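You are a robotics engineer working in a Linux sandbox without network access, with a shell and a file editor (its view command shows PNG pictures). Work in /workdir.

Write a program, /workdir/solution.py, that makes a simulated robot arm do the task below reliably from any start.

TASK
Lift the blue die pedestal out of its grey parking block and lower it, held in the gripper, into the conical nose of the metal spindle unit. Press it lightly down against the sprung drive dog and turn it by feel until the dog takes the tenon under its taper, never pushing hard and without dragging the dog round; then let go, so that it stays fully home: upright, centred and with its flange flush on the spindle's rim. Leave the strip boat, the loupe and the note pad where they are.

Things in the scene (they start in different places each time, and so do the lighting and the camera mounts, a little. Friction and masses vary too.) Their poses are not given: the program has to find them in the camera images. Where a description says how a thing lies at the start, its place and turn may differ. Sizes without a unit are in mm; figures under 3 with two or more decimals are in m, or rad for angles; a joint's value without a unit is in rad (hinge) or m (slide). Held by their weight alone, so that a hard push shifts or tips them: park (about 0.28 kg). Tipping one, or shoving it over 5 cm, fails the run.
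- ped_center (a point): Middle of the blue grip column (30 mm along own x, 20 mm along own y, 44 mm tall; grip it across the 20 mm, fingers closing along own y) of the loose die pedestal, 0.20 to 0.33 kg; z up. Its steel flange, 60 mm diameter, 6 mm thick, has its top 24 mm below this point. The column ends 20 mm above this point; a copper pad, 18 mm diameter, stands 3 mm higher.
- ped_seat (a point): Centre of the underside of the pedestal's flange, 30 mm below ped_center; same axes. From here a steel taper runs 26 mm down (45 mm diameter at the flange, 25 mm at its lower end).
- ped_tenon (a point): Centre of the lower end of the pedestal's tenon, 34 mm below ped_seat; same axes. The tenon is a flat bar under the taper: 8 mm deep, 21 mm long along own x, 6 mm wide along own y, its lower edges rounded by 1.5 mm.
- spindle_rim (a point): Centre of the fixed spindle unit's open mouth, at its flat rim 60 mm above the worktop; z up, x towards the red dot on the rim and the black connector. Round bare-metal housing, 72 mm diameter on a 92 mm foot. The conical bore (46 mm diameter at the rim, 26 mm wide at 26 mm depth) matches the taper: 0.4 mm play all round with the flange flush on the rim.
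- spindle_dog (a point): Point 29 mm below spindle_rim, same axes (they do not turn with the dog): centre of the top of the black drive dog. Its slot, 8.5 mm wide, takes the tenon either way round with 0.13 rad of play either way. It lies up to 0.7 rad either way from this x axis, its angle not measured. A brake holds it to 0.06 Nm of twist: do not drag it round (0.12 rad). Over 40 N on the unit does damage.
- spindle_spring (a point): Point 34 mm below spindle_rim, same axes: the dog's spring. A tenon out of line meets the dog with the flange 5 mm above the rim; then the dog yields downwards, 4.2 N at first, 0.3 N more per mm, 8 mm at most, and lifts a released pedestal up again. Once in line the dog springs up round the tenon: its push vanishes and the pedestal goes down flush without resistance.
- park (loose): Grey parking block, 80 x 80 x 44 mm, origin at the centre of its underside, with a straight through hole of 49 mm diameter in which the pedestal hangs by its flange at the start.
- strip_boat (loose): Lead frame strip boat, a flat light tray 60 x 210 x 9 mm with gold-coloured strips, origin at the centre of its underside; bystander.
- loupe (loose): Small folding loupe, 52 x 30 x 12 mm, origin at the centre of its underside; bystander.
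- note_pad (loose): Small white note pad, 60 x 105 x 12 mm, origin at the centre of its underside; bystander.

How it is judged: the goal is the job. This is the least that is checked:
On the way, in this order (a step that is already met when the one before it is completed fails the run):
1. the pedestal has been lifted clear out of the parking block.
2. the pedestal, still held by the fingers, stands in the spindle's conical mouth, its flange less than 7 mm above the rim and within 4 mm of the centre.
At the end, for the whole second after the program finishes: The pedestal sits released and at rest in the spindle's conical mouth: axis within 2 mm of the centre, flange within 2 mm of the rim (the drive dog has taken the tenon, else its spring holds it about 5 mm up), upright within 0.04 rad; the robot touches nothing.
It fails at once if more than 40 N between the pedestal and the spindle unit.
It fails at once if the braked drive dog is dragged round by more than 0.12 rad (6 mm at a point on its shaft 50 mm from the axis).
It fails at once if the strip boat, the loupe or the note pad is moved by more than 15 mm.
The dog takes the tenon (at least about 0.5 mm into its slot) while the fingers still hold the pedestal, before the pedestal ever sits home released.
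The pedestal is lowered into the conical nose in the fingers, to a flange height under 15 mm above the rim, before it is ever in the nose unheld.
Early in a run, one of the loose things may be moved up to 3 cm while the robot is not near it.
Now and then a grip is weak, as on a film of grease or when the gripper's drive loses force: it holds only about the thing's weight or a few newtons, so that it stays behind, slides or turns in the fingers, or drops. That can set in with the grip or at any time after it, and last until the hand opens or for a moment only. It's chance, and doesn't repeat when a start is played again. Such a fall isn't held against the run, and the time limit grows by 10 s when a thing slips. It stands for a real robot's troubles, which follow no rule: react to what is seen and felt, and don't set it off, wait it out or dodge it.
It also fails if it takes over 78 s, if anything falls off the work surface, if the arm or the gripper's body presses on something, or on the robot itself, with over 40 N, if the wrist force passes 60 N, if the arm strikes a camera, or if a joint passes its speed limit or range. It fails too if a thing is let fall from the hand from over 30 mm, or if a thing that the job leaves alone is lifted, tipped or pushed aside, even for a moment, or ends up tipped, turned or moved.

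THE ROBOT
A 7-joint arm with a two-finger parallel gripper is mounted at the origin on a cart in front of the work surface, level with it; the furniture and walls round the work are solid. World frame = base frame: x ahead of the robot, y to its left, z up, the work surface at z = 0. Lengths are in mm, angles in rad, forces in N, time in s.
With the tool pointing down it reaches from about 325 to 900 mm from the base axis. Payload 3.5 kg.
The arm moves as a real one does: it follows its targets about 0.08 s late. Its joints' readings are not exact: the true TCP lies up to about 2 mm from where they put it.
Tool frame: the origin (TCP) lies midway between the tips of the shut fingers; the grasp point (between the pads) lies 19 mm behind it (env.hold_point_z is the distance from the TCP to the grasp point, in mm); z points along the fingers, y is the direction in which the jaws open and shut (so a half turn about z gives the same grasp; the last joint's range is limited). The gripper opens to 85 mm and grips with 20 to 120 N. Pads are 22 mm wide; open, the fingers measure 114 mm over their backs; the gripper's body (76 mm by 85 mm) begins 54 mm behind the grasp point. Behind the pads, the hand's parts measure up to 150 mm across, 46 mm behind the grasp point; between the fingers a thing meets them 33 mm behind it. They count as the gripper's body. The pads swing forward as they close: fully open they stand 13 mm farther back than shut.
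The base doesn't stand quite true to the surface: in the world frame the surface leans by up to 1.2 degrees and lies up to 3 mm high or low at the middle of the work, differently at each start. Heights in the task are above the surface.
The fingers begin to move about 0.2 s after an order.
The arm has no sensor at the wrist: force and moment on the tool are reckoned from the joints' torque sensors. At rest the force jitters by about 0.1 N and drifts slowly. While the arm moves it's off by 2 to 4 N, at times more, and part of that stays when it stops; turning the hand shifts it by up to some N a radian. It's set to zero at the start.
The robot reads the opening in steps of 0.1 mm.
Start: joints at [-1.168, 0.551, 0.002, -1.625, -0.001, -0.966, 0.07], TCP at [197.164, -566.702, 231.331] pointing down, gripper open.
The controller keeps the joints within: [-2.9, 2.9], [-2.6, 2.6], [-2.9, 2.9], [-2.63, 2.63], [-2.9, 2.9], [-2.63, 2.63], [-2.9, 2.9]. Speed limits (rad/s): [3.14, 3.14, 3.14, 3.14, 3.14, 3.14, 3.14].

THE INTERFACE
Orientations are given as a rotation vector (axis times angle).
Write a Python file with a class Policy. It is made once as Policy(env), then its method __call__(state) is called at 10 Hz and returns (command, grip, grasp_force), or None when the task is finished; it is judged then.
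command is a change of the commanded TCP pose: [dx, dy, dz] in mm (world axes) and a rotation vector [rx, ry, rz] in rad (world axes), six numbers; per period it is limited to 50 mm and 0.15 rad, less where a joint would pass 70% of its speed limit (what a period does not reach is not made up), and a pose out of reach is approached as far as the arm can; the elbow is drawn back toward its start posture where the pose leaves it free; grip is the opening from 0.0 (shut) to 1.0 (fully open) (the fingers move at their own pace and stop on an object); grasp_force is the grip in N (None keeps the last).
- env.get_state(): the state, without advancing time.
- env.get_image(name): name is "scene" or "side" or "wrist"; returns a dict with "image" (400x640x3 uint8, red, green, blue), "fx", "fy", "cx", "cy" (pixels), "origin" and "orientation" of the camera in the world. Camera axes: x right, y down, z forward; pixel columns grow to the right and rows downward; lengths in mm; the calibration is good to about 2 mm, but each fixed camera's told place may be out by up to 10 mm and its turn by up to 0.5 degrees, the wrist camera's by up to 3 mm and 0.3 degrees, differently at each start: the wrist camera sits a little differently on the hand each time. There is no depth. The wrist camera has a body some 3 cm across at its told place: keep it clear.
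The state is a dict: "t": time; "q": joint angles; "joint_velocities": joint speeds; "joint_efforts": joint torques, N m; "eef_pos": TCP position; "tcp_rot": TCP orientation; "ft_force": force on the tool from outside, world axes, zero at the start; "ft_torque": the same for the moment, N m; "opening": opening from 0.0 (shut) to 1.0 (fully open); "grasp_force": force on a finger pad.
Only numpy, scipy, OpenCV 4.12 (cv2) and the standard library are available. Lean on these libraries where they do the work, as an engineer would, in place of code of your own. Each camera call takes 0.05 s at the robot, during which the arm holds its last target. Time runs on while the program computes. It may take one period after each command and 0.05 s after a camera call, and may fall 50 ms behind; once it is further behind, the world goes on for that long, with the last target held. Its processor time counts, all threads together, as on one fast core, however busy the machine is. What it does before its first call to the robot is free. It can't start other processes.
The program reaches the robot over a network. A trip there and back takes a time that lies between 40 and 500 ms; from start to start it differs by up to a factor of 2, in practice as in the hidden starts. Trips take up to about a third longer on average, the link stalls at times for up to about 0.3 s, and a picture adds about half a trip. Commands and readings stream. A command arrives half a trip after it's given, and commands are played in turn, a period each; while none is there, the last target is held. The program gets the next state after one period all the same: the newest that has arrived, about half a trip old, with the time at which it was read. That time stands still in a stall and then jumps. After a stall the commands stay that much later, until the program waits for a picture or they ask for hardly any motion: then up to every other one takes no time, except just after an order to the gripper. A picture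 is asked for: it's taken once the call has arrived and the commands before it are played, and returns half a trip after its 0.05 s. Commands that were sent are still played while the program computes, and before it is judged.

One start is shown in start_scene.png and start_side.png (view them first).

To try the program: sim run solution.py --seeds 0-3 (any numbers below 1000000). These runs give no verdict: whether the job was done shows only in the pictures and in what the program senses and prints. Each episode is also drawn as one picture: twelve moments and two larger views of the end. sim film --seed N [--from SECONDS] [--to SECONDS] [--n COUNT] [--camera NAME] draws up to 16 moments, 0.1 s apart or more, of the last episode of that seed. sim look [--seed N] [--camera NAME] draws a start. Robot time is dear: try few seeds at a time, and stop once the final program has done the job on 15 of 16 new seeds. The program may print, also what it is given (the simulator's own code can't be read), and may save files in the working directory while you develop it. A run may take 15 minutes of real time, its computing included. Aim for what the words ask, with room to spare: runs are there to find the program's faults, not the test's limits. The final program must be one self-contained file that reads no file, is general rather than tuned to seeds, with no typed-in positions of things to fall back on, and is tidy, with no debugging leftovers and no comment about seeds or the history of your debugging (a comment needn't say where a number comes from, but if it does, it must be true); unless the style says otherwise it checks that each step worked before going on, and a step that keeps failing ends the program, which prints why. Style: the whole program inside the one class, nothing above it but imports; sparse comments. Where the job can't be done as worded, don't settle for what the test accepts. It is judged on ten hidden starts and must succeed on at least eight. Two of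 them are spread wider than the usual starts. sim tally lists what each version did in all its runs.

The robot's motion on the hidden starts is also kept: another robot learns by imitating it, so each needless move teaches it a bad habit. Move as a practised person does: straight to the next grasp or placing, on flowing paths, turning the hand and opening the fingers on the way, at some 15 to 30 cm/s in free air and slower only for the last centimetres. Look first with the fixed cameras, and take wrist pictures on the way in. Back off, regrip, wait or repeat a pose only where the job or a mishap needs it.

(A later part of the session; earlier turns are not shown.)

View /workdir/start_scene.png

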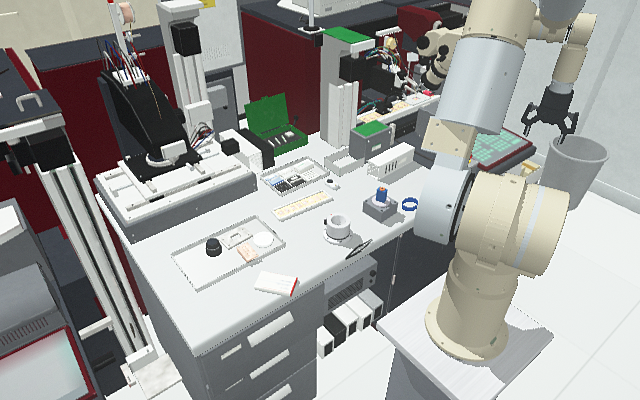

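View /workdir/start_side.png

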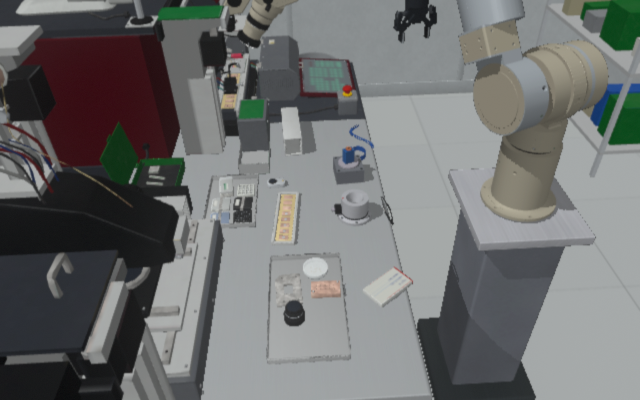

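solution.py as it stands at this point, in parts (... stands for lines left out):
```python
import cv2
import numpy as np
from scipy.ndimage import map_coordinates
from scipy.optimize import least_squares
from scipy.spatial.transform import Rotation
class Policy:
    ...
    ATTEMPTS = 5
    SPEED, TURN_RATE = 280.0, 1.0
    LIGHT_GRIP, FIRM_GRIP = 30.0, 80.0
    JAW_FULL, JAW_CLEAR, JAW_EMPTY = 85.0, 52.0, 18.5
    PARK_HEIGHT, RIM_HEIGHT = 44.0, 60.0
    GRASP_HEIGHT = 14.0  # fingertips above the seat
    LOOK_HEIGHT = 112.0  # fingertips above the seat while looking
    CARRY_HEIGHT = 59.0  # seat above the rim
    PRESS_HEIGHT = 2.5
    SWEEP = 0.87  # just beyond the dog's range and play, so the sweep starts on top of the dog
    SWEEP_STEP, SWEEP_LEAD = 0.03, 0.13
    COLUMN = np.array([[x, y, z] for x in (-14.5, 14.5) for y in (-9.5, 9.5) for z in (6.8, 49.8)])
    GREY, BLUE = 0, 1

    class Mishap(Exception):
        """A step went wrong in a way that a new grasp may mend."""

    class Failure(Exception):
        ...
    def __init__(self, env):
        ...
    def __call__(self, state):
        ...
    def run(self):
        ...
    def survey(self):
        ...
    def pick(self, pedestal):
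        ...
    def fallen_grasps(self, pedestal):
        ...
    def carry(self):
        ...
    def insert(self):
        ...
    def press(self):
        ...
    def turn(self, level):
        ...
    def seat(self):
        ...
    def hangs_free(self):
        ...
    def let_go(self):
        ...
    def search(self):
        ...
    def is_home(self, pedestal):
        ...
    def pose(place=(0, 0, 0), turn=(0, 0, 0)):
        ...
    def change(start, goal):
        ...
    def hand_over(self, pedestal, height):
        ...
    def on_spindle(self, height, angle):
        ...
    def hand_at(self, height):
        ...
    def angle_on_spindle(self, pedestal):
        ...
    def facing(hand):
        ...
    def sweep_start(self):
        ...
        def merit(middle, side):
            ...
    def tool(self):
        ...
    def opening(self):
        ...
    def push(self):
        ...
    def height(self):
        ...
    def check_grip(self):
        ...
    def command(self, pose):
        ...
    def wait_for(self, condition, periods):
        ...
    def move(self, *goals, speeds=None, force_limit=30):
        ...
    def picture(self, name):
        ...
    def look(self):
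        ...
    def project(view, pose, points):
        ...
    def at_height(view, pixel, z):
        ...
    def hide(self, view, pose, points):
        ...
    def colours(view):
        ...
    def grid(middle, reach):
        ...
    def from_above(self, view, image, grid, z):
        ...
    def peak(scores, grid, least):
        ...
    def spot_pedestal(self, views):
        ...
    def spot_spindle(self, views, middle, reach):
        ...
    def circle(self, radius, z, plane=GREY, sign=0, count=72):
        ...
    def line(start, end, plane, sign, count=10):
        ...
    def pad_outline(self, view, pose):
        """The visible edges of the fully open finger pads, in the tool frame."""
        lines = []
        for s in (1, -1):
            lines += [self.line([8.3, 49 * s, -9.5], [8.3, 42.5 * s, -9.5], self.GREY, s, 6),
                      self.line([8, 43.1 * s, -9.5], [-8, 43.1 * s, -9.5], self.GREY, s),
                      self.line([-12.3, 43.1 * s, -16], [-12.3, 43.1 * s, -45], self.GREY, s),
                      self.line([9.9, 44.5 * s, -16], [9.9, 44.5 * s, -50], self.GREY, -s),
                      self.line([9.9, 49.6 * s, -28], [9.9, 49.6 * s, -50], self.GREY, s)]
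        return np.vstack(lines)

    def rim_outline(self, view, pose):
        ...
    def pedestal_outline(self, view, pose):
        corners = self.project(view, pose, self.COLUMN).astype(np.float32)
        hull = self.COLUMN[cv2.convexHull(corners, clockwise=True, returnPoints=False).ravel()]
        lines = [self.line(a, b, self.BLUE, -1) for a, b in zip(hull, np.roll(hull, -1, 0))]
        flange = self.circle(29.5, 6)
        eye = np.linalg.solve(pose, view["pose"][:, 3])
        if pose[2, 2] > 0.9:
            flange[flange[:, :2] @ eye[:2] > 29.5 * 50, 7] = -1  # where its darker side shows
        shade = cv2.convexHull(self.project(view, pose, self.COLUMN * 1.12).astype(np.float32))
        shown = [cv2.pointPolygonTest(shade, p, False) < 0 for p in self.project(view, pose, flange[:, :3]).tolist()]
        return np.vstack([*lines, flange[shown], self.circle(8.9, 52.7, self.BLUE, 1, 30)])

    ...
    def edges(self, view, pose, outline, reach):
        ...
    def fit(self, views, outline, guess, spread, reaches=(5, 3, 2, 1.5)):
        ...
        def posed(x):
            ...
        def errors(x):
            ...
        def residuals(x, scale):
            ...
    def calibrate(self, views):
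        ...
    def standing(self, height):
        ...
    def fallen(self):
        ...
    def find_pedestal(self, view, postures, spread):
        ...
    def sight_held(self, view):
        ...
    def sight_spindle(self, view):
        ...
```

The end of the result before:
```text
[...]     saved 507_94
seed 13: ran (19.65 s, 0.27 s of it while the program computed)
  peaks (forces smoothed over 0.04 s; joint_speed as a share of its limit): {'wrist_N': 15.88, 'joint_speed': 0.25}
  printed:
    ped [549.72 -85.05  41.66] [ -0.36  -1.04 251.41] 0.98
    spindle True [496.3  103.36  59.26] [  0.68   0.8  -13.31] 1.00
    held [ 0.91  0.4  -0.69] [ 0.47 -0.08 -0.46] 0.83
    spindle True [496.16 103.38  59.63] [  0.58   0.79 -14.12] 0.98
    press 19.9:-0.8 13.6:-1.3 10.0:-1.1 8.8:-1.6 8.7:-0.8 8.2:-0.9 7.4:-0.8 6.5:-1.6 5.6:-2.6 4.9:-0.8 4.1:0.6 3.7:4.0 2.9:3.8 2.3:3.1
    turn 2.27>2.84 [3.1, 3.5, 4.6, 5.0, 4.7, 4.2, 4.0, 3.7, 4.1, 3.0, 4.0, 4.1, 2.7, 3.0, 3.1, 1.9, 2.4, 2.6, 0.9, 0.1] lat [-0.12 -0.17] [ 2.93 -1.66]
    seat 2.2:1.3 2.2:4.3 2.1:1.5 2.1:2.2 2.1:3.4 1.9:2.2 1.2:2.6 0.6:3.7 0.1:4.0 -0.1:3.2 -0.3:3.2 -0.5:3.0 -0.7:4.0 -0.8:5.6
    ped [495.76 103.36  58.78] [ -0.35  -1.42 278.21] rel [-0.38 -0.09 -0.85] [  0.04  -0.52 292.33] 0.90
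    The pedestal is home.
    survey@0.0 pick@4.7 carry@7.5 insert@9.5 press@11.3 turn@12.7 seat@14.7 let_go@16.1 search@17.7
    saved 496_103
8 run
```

```bash
cd /workdir; cat > plot.py <<'E'
import pickle,glob,sys,cv2,numpy as np,os
fs=sys.argv[1:] or sorted(glob.glob('d/r*.pkl'),key=os.path.getmtime)[-8:]
rows=[]
for f in fs:
    d=pickle.load(open(f,'rb'));L=[l for l in d['log'] if l[0] in('press','turn','seat')]
    im=np.full((230,1500,3),255,np.uint8);x=np.arange(len(L))*17+10
    def pl(y,c,o,k): 
        P=np.c_[x,o-np.array(y)*k].astype(np.int32);cv2.polylines(im,[P],False,c,1,cv2.LINE_AA)
        for p in P: cv2.circle(im,tuple(p),2,c,-1)
    for v in(-5,0,5): cv2.line(im,(0,115-v*12),(1500,115-v*12),(200,200,200))
    for i in range(1,len(L)):
        if L[i][0]!=L[i-1][0]: cv2.line(im,(x[i],0),(x[i],230),(150,150,150))
    F=np.array([l[1]['ft_force'] for l in L])
    pl(F[:,0],(150,220,150),115,12);pl(F[:,1],(220,220,120),115,12);pl(F[:,2],(0,0,255),115,12)
    pl([l[3]-2.5 for l in L],(255,0,0),115,120)
    cv2.putText(im,f,(1300,20),0,.6,(0,0,0));rows.append(im)
cv2.imwrite('w.png',np.vstack(rows))
E
python3 plot.py; ls d/r*
```

View /workdir/w.png

```text
d/r447_-13.pkl
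d/r477_60.pkl
d/r490_51.pkl
d/r496_103.pkl
d/r503_-207.pkl
d/r507_94.pkl
d/r517_-179.pkl
```

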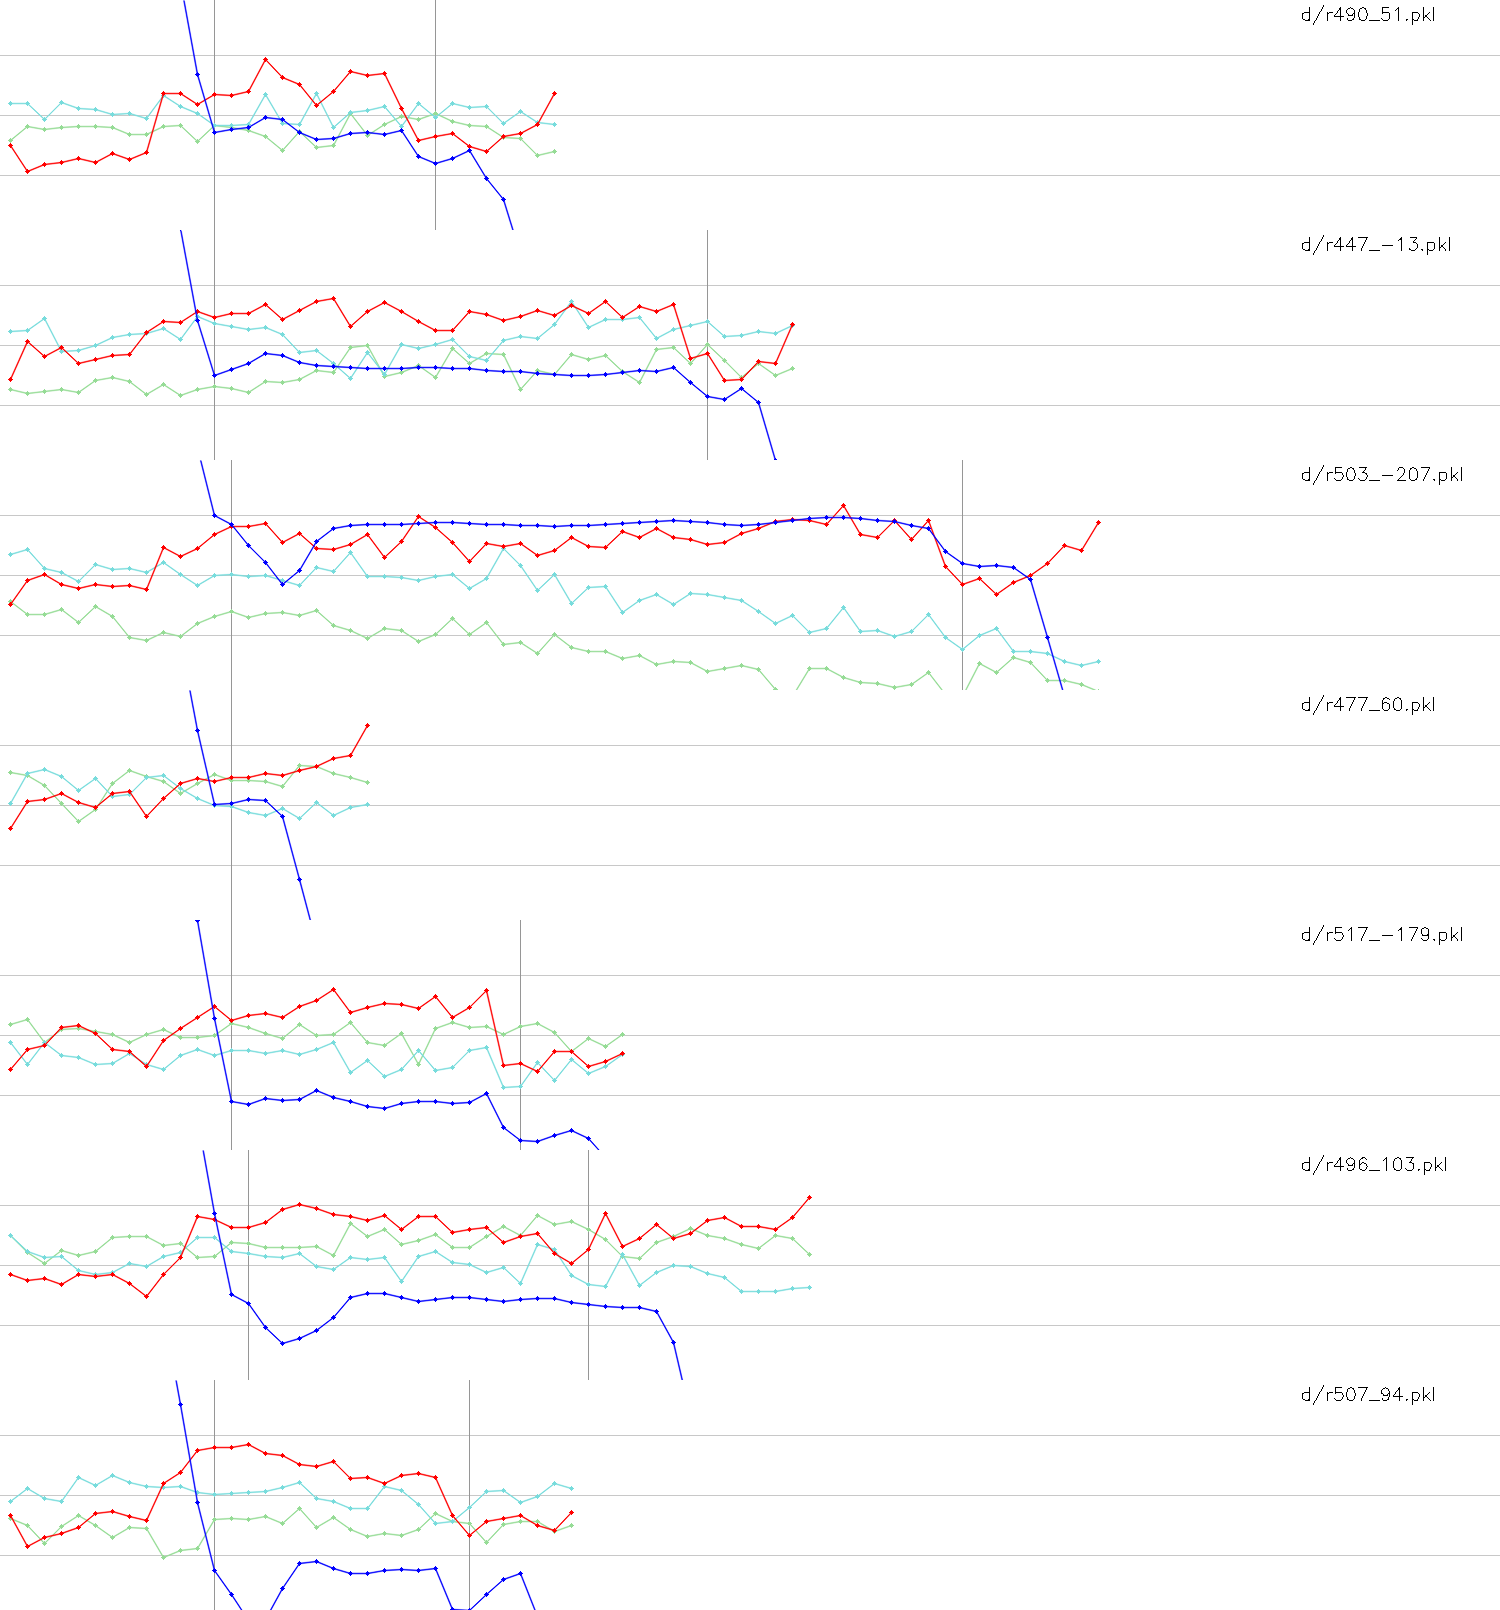

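```bash
cd /workdir; cat > rep.py <<'E'
import pickle,glob,numpy as np,time,cv2,os
from solution import Policy
from scipy.spatial.transform import Rotation
np.set_printoptions(precision=2,suppress=True,linewidth=180)
sh=lambda T:'%s %s'%(T[:3,3],Rotation.from_matrix(T[:3,:3]).as_euler('xyz')*100)
class E:
    def get_image(s,n): return s.c
    def get_state(s): return s.s
def load(f):
    d=pickle.load(open(f,'rb'));e=E();p=Policy(e);W=[x for x in d['pics'] if x[0]=='wrist']
    def at(i): e.c,e.s=W[i][1:];p.state=e.s
    at(0);a=p.picture('wrist');p.mount=np.linalg.solve(p.tool(),a['pose']);at(1);b=p.look();p.calibrate([a,b])
    return d,p,at,W
def overlay(p,v,T,o,box,z=3):
    im=(255*(v['rgb']/255)**.7).astype(np.uint8)[...,::-1].copy()
    im=cv2.resize(im,None,fx=z,fy=z,interpolation=cv2.INTER_CUBIC)
    for u in p.project(v,T,o[:,:3]): cv2.circle(im,tuple(((u+.5)*z).astype(int)),1,(0,0,255),-1)
    for u in p.edges(v,T,o,1.5)[1]: cv2.circle(im,tuple(((u+.5)*z).astype(int)),1,(0,255,0),-1)
    x,y,w,h=box;return im[y*z:(y+h)*z,x*z:(x+w)*z]
if __name__=='__main__':
  r=[]
  for f in sorted(glob.glob('d/r*.pkl')):
    d,p,at,W=load(f);i=len(W)-2;at(i);v=p.look();p.in_hand=np.linalg.inv(p.hand_over(np.eye(4),14))
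    T,m=p.fit([v],p.pedestal_outline,v['tool']@p.in_hand,[2,.5,3,.005,.02,.01]);print(f,sh(np.linalg.solve(v['tool']@p.in_hand,T)),m,'tool vs spindle',sh(np.linalg.solve(d['spindle'],v['tool'])))
    r.append(overlay(p,v,T,p.pedestal_outline(v,T),(210,185,120,150),4))
  cv2.imwrite('w.png',np.vstack([np.hstack(r[:4]),np.hstack(r[3:7])]))
E
python3 rep.py; sim look --seed 8 --camera side;  sim look --seed 8 --camera scene
```

View /workdir/w.png

```text
d/r447_-13.pkl [-0.3  -0.14  1.42] [ 0.69  2.65 -1.12] 0.8058252427184466 tool vs spindle [ 23.01 -48.77  74.49] [-314.09   -0.03   87.72]
d/r477_60.pkl [-1.16 -0.02 -0.06] [ 0.73  2.14 -0.76] 0.7884615384615384 tool vs spindle [  4.65 -53.94  72.65] [-314.1    -0.06   87.52]
d/r490_51.pkl [-1.44 -0.13  0.3 ] [ 0.62  2.7  -0.81] 0.8415841584158416 tool vs spindle [ -1.15 -53.84  73.44] [-314.07    0.09   87.82]
d/r496_103.pkl [-0.91 -0.4  -0.7 ] [-0.47  0.07 -0.46] 0.8285714285714286 tool vs spindle [-52.21  17.21  72.48] [-314.03    0.13  -85.56]
d/r503_-207.pkl [-0.65 -0.27  1.37] [ 0.6   2.98 -0.27] 0.801980198019802 tool vs spindle [ 8.58 55.16 71.06] [-314.12    0.08  -87.75]
d/r507_94.pkl [ 0.09 -0.22  0.82] [ 0.68  1.95 -0.31] 0.8155339805825242 tool vs spindle [-54.74   4.98  74.87] [-314.08    0.21  -85.79]
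d/r517_-179.pkl [-0.61 -0.15  0.2 ] [ 0.76  2.76 -0.95] 0.8 tool vs spindle [-54.91   3.59  72.36] [314.08   0.16  85.98]
picture: /workdir/pics/look_1.png
picture: /workdir/pics/look_2.png
```

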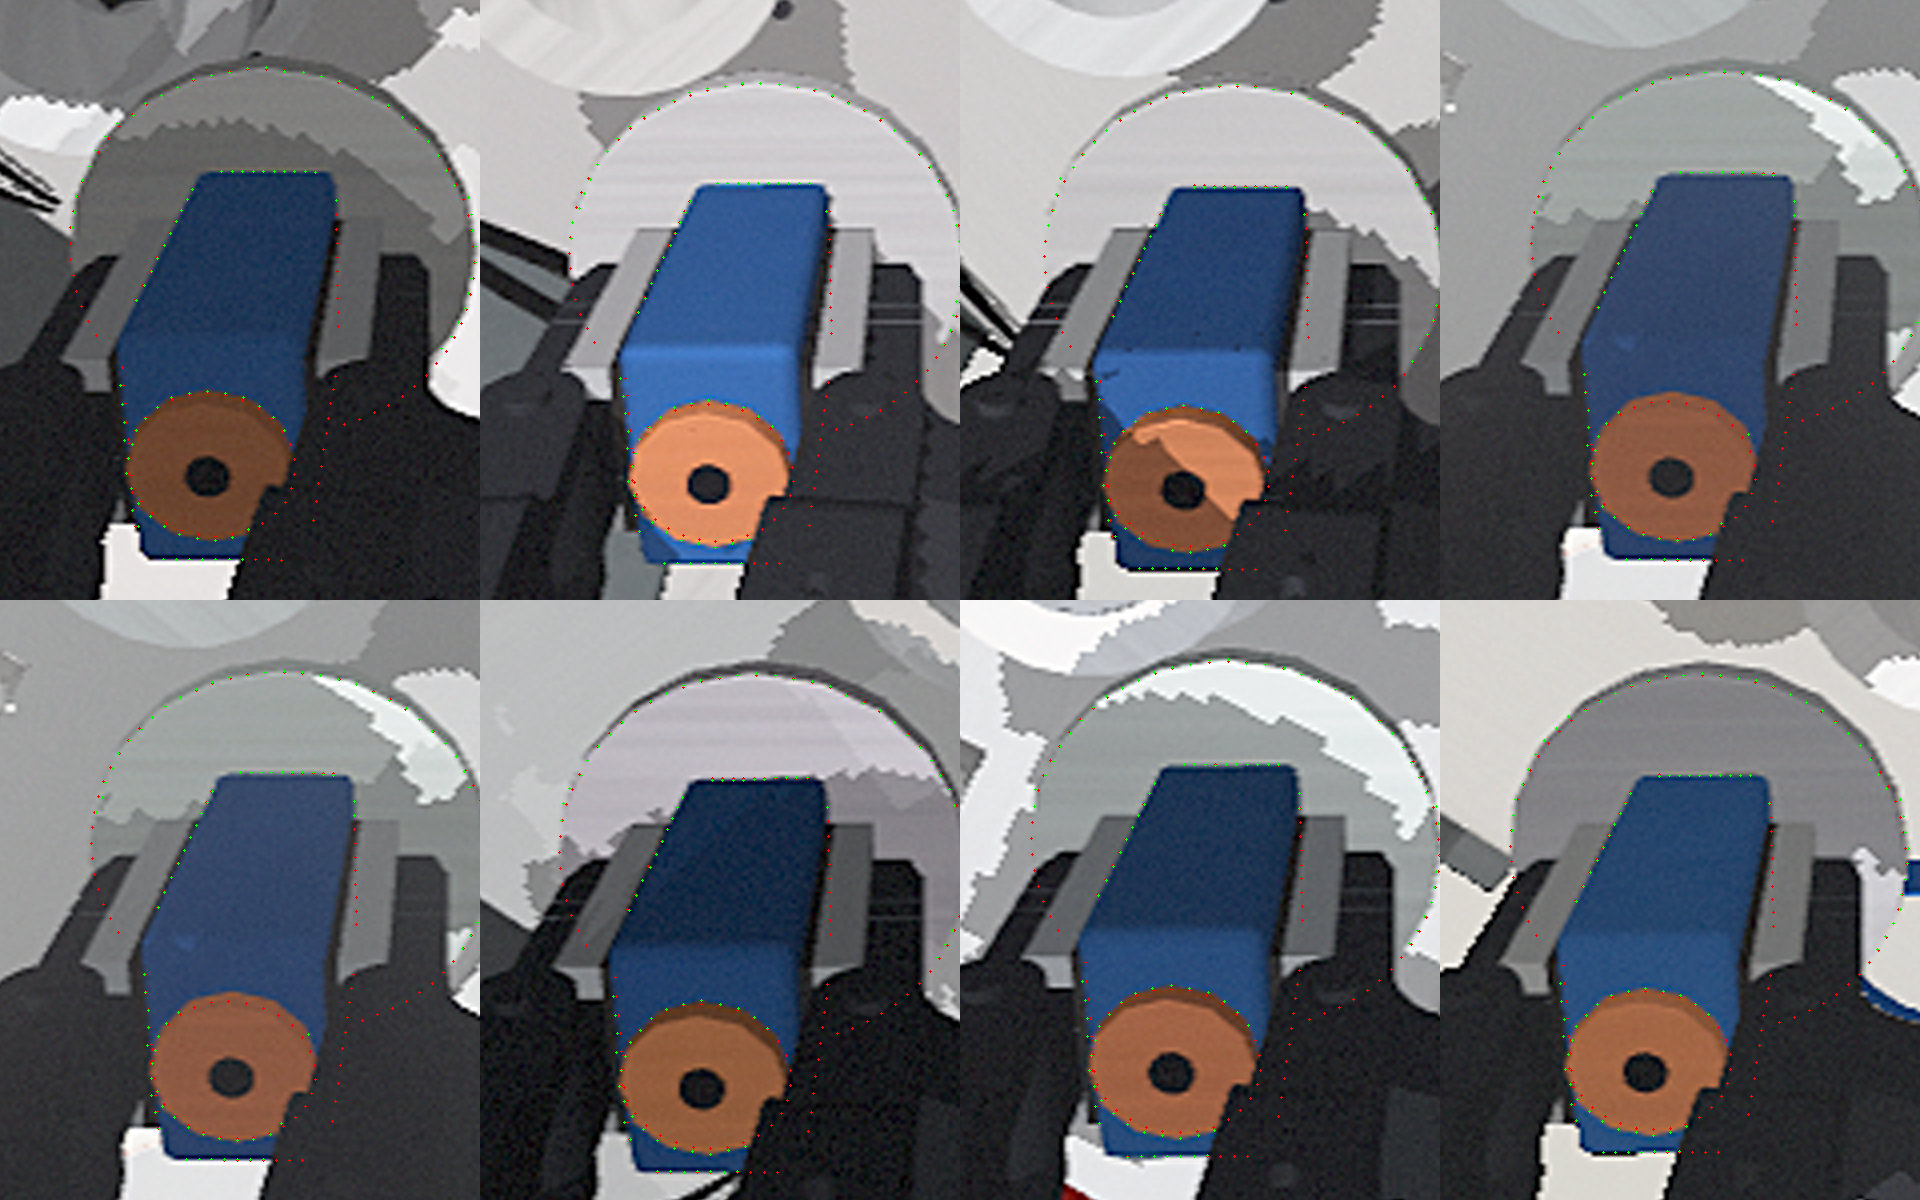

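```bash
cd /workdir; python3 - <<'E'
s=open('solution.py').read()
s=s.replace('''        return np.vstack([*lines, flange[shown], self.circle(8.9, 52.7, self.BLUE, 1, 30)])''','''        pad = self.circle(8.9, 53, self.BLUE, 1, 30)
        pad[pad[:, :2] @ eye[:2] > 8.9 ** 2, 2] = 50
        return np.vstack([*lines, flange[shown], pad])''')
open('solution.py','w').write(s)
E
cat > ba2.py <<'E'
from rep import *
from scipy.optimize import least_squares
D=[pickle.load(open(f,'rb')) for f in sorted(glob.glob('d/q*.pkl'))]
obs=[];P0=[]
for k,d in enumerate(D):
    e=E();p=Policy(e)
    def at(i): e.c,e.s=d['pics'][i];p.state=e.s
    at(0);a=p.picture('wrist');p.mount=np.linalg.solve(p.tool(),a['pose']);at(8);b=p.look();p.calibrate([a,b])
    at(8);P=p.find_pedestal(p.look(),p.standing(44),(5,5,4,.015,.015,.3));P0.append(dict(P=P,S=d['S'],fix=p.mount_fix,mount=p.mount))
    for i in range(1,13):
        at(i);w=p.look()
        for name,model,T0 in (('S',p.rim_outline,d['S']),('P',p.pedestal_outline,P),('F',p.pad_outline,w['tool'])):
            u=p.project(w,T0,np.zeros(3))
            if name=='F' and i==12: continue
            if name!='F' and not(70<u[0]<570 and 50<u[1]<260): continue
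            T,q=p.fit([w],model,T0,[4,4,4,.012,.012,.03],(8,5,3,2,1.5))
            if q>.6:
                m,uv,n,_=p.edges(w,T,model(w,T),1.5);g=abs(((p.project(w,T,m)-uv)*n).sum(1))<1;obs.append((k,i,name,w,m[g],uv[g],n[g]))
names='r23 r36 rfl rpad hx hy z0 z1 zpadtop zpadbase f Fx Fy Fz Fw'.split()
G=len(names)
def res(x,raw=False):
    g,c=x[:G],x[G:].reshape(-1,18);out=[]
    for k,i,name,w,m,uv,n in obs:
        P=m.copy();r=np.hypot(P[:,0],P[:,1])
        if name=='F': T=w['tool'];P[:,1]*=1+g[14]/43;P+=g[11:14]
        else:
            T=P0[k][name]@p.pose(*np.split(c[k,6:12] if name=='S' else c[k,12:],2));col=np.ones(len(P),bool)
            for j,r0 in enumerate((23.2,35.8,29.5,8.9)):
                s=abs(r-r0)<1e-6;P[s,:2]*=1+g[j]/r0;col&=~s
            P[s&(m[:,2]>52),2]+=g[8];P[s&(m[:,2]<52),2]+=g[9]
            P[col,0]*=1+g[4]/14.5;P[col,1]*=1+g[5]/9.5;P[col&(m[:,2]<6.9),2]+=g[6];P[col&(m[:,2]>49.7),2]+=g[7]
        M=np.linalg.solve(w['pose']@p.pose(c[k,:3],c[k,3:6]),T);q=P@M[:3,:3].T+M[:3,3];q=q[:,:2]/q[:,2:]
        out.append(((q*(1+g[10])*w['focal']+w['centre']-uv)*n).sum(1)*(2 if i==12 else 1))
    if raw: return out
    return np.r_[np.concatenate(out)/.4,g/np.array([.3]*10+[1e-5,2,1e-3,2,.5]),(c/np.array([2,2,2,.003,.003,.003]+[9,9,9,.02,.02,.3]*2)).ravel()]
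r=least_squares(res,np.zeros(G+18*len(D)),x_scale='jac');g,c=r.x[:G],r.x[G:].reshape(-1,18)
print(dict(zip(names,g.round(2).tolist())));print([(o[2],o[1],round(float(e.std()),2)) for o,e in zip(obs,res(r.x,True)) if o[0]==0])
for k,d in enumerate(D):
    print('cam',c[k,:3],c[k,3:6]*100,'total',sh(P0[k]['fix']@p.pose(c[k,:3],c[k,3:6])))
    for nm,s in (('S',c[k,6:12]),('P',c[k,12:])):
        T=P0[k][nm]@p.pose(s[:3],s[3:]);print(nm,T[:3,3],T[:3,2]*100)
E
python3 ba2.py; python3 rep.py
```

View /workdir/pics/look_1.png

View /workdir/pics/look_2.png

```text
{'r23': 0.05, 'r36': 0.0, 'rfl': -0.01, 'rpad': -0.28, 'hx': -0.16, 'hy': -0.01, 'z0': 0.24, 'z1': 0.12, 'zpadtop': 0.27, 'zpadbase': 0.68, 'f': -0.0, 'Fx': 0.88, 'Fy': -0.0, 'Fz': -0.16, 'Fw': -0.27}
[('S', 1, 0.17), ('P', 1, 0.25), ('F', 1, 0.26), ('S', 2, 0.24), ('F', 2, 0.31), ('S', 3, 0.28), ('F', 3, 0.19), ('S', 4, 0.28), ('F', 4, 0.25), ('S', 5, 0.21), ('F', 5, 0.23), ('S', 6, 0.34), ('F', 6, 0.22), ('S', 7, 0.32), ('F', 7, 0.31), ('P', 8, 0.28), ('F', 8, 0.25), ('P', 9, 0.33), ('F', 9, 0.27), ('P', 10, 0.53), ('F', 10, 0.21), ('P', 11, 0.23), ('F', 11, 0.26), ('P', 12, 0.59)]
cam [-0.75 -0.49  0.27] [0.1  0.45 0.02] total [-1.24  2.22  0.82] [0.35 0.52 0.16]
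S [ 517.68 -198.42   61.72] [ 1.17  0.11 99.99]
P [513.31 102.45  44.13] [ 0.88  0.75 99.99]
cam [-1.01 -0.79  0.34] [-0.05  0.62 -0.06] total [-1.72  0.58  4.3 ] [ 0.19  0.74 -0.13]
S [547.78  27.59  55.49] [-1.72 -0.71 99.98]
P [ 530.12 -155.9    37.42] [-2.44 -0.19 99.97]
cam [-0.76 -0.81  0.31] [-0.15  0.45  0.  ] total [-2.    3.04  2.39] [ 0.09  0.45 -0.33]
S [629.23 -95.52  54.66] [ 0.09 -1.41 99.99]
P [626.28  43.91  40.04] [ 0.04 -1.56 99.99]
d/r447_-13.pkl [-0.17 -0.06 -0.32] [-0.49 -2.17 -0.01] 0.912621359223301 tool vs spindle [ 23.01 -48.77  74.49] [-314.09   -0.03   87.72]
d/r477_60.pkl [-1.02  0.06 -1.89] [-0.53 -2.96  0.3 ] 0.9333333333333333 tool vs spindle [  4.65 -53.94  72.65] [-314.1    -0.06   87.52]
d/r490_51.pkl [-1.16 -0.2  -1.51] [-0.91 -2.97  0.62] 0.8155339805825242 tool vs spindle [ -1.15 -53.84  73.44] [-314.07    0.09   87.82]
d/r496_103.pkl [-0.91 -0.43 -1.68] [-1.07 -2.28  0.32] 0.9134615384615384 tool vs spindle [-52.21  17.21  72.48] [-314.03    0.13  -85.56]
d/r503_-207.pkl [-0.6  -0.17 -0.58] [-0.72 -2.19  0.83] 0.8476190476190476 tool vs spindle [ 8.58 55.16 71.06] [-314.12    0.08  -87.75]
d/r507_94.pkl [ 0.22 -0.23 -0.72] [-0.75 -2.59  0.67] 0.9047619047619048 tool vs spindle [-54.74   4.98  74.87] [-314.08    0.21  -85.79]
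d/r517_-179.pkl [-0.41  0.03 -1.62] [-0.47 -2.46 -0.27] 0.8737864077669902 tool vs spindle [-54.91   3.59  72.36] [314.08   0.16  85.98]
```

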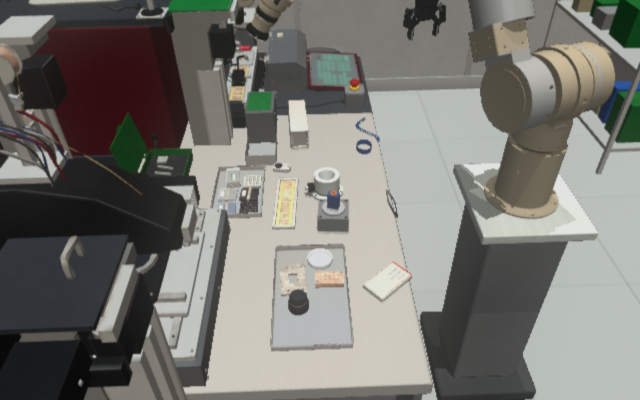

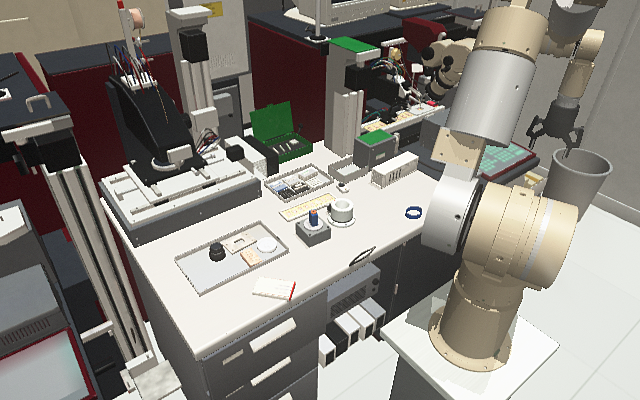

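```bash
cd /workdir; python3 - <<'E'
s=open('solution.py').read()
s=s.replace('''self.circle(8.9, 53, self.BLUE, 1, 30)
        pad[pad[:, :2] @ eye[:2] > 8.9 ** 2, 2] = 50''','''self.circle(8.7, 53.2, self.BLUE, 1, 30)
        pad[pad[:, :2] @ eye[:2] > 8.7 ** 2, 2] = 50.7  # on the near side its foot borders the blue''')
s=s.replace("(-14.5, 14.5)","(-14.4, 14.4)").replace("(6.8, 49.8)","(7.0, 49.9)")
a=s.index("            lines += [self.line([8.3");b=s.index("        return np.vstack(lines)")
s=s[:a]+'''            lines += [self.line([8.9, 49 * s, -9.6], [8.9, 42.5 * s, -9.6], self.GREY, s, 6),
                      self.line([8, 42.9 * s, -9.6], [-8, 42.9 * s, -9.6], self.GREY, s),
                      self.line([-11.7, 42.9 * s, -16], [-11.7, 42.9 * s, -45], self.GREY, s),
                      self.line([10.5, 44.3 * s, -16], [10.5, 44.3 * s, -50], self.GREY, -s),
                      self.line([10.5, 49.3 * s, -28], [10.5, 49.3 * s, -50], self.GREY, s)]
'''+s[b:]
open('solution.py','w').write(s)
E
cat > ev.py <<'E'
from rep import *
HS=[2,.5,3,.005,.02,.01]
for f in sorted(glob.glob('d/q*.pkl')):
    d=pickle.load(open(f,'rb'));e=E();p=Policy(e)
    def at(i): e.c,e.s=d['pics'][i];p.state=e.s;return p.look()
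    e.c,e.s=d['pics'][0];p.state=e.s;a=p.picture('wrist');p.mount=np.linalg.solve(p.tool(),a['pose']);p.calibrate([a,at(8)])
    S={i:p.fit([at(i)],p.rim_outline,d['S'],[4,4,4,.012,.012,.001],(8,5,3,2,1.5))[0] for i in range(2,8)}
    for a,b in((3,4),(6,5)):
        x=(S[a]-S[b])[:3,3]/(2*np.sin(1.3));print(' err tool x,y(left)',np.array([x[1],-x[0]]),'z',S[a][2,3].round(2),S[b][2,3].round(2))
    P=p.find_pedestal(at(8),p.standing(44),(5,5,4,.015,.015,.3));print(' P',sh(P))
    if P[0,0]<0:P=P@p.pose(turn=[0,0,np.pi])
    v=at(12);print(' close vs far',sh(np.linalg.solve(P,p.fit([v],p.pedestal_outline,P,[3,3,3,.02,.02,.02])[0])))
    H=np.linalg.solve(v['tool'],P)
    for i in (13,14,15):
        v=at(i);print(' held',sh(np.linalg.solve(v['tool']@H,p.fit([v],p.pedestal_outline,v['tool']@H,HS)[0])))
for f in sorted(glob.glob('d/r*.pkl')):
    d,p,at,W=load(f)
    if len(W)!=4: continue
    at(1);P=p.find_pedestal(p.look(),p.standing(44),(5,5,4,.015,.015,.3))
    s=[l[1] for l in d['log'] if l[0]=='pick'][-1];G=p.pose(s['eef_pos'],s['tcp_rot'])
    if P[:3,0]@G[:3,0]<0:P=P@p.pose(turn=[0,0,np.pi])
    H=np.linalg.solve(G,P);at(2);v=p.look();T,m=p.fit([v],p.pedestal_outline,v['tool']@H,HS)
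    at(3);F=p.find_pedestal(p.look(),p.standing(60),(5,5,4,.04,.04,.3))
    print(f,sh(np.linalg.solve(v['tool']@H,T)),round(m,2),'inhand',np.linalg.solve(v['tool'],T)[:3,3],'final',sh(np.linalg.solve(d['spindle'],F)))
E
python3 ev.py
```

```text
 err tool x,y(left) [-0.1   0.42] z 62.09 62.23
 err tool x,y(left) [-0.2   0.36] z 61.89 62.14
 P [513.03 103.17  44.04] [  0.29  -0.88 288.61]
 close vs far [ 0.17 -0.63  0.13] [-0.47 -0.21  0.01]
 held [ 0.23 -0.14  0.  ] [-0.06 -0.15 -0.1 ]
 held [ 0.21 -0.19 -0.07] [-0.17 -0.18  0.32]
 held [ 0.25 -0.18  0.1 ] [-0.02 -0.01  0.12]
 err tool x,y(left) [-0.33  0.49] z 55.58 55.65
 err tool x,y(left) [-0.23  0.3 ] z 55.88 55.93
 P [ 530.49 -155.36   38.51] [ 0.37 -2.64 13.24]
 close vs far [-0.94 -0.41 -0.91] [-0.    0.35  1.53]
 held [-0.64 -0.01 -0.48] [-0.03  0.51 -0.44]
 held [-0.71  0.09 -0.76] [-0.05  0.3  -0.53]
 held [-0.72 -0.09 -0.65] [-0.19  0.46 -0.18]
 err tool x,y(left) [-0.08  0.51] z 54.21 54.67
 err tool x,y(left) [-0.16  0.38] z 54.29 54.65
 P [626.28  44.5   39.76] [ -1.91  -0.11 289.17]
 close vs far [-0.07 -0.57  0.22] [-0.15  0.14 -2.08]
 held [0.01 0.23 0.12] [-0.96  0.19 -1.24]
 held [0.03 0.24 0.12] [-0.95  0.21 -1.29]
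 held [0.13 0.18 0.25] [-0.98  0.17 -1.59]
d/r447_-13.pkl [0.35 0.13 0.47] [-0.04 -0.06 -0.7 ] 0.92 inhand [ 0.04 -0.05 14.19] final [-0.17  0.88 -1.87] [   0.24   -0.17 -312.82]
d/r477_60.pkl [-0.26  0.13 -0.76] [ 0.01 -0.37 -0.12] 0.93 inhand [-0.79 -0.1  15.53] final [-0.52  0.52 -2.06] [ 0.34 -0.49 64.09]
d/r490_51.pkl [-0.5   0.05 -0.52] [-0.24 -0.08 -0.11] 0.92 inhand [-1.03  0.09 15.06] final [ 0.16  0.57 -2.03] [-0.21 -0.27 46.52]
d/r496_103.pkl [-0.31  0.57 -0.59] [-0.6  -0.27  0.01] 0.91 inhand [-0.59  0.3  15.41] final [ 0.05 -0.04 -1.2 ] [  0.23   0.05 292.67]
d/r503_-207.pkl [0.41 0.   0.71] [-0.17  0.2   0.35] 0.87 inhand [-0.31  0.18 14.19] final [-0.04  0.55 -1.44] [ 0.48 -0.13 38.49]
```

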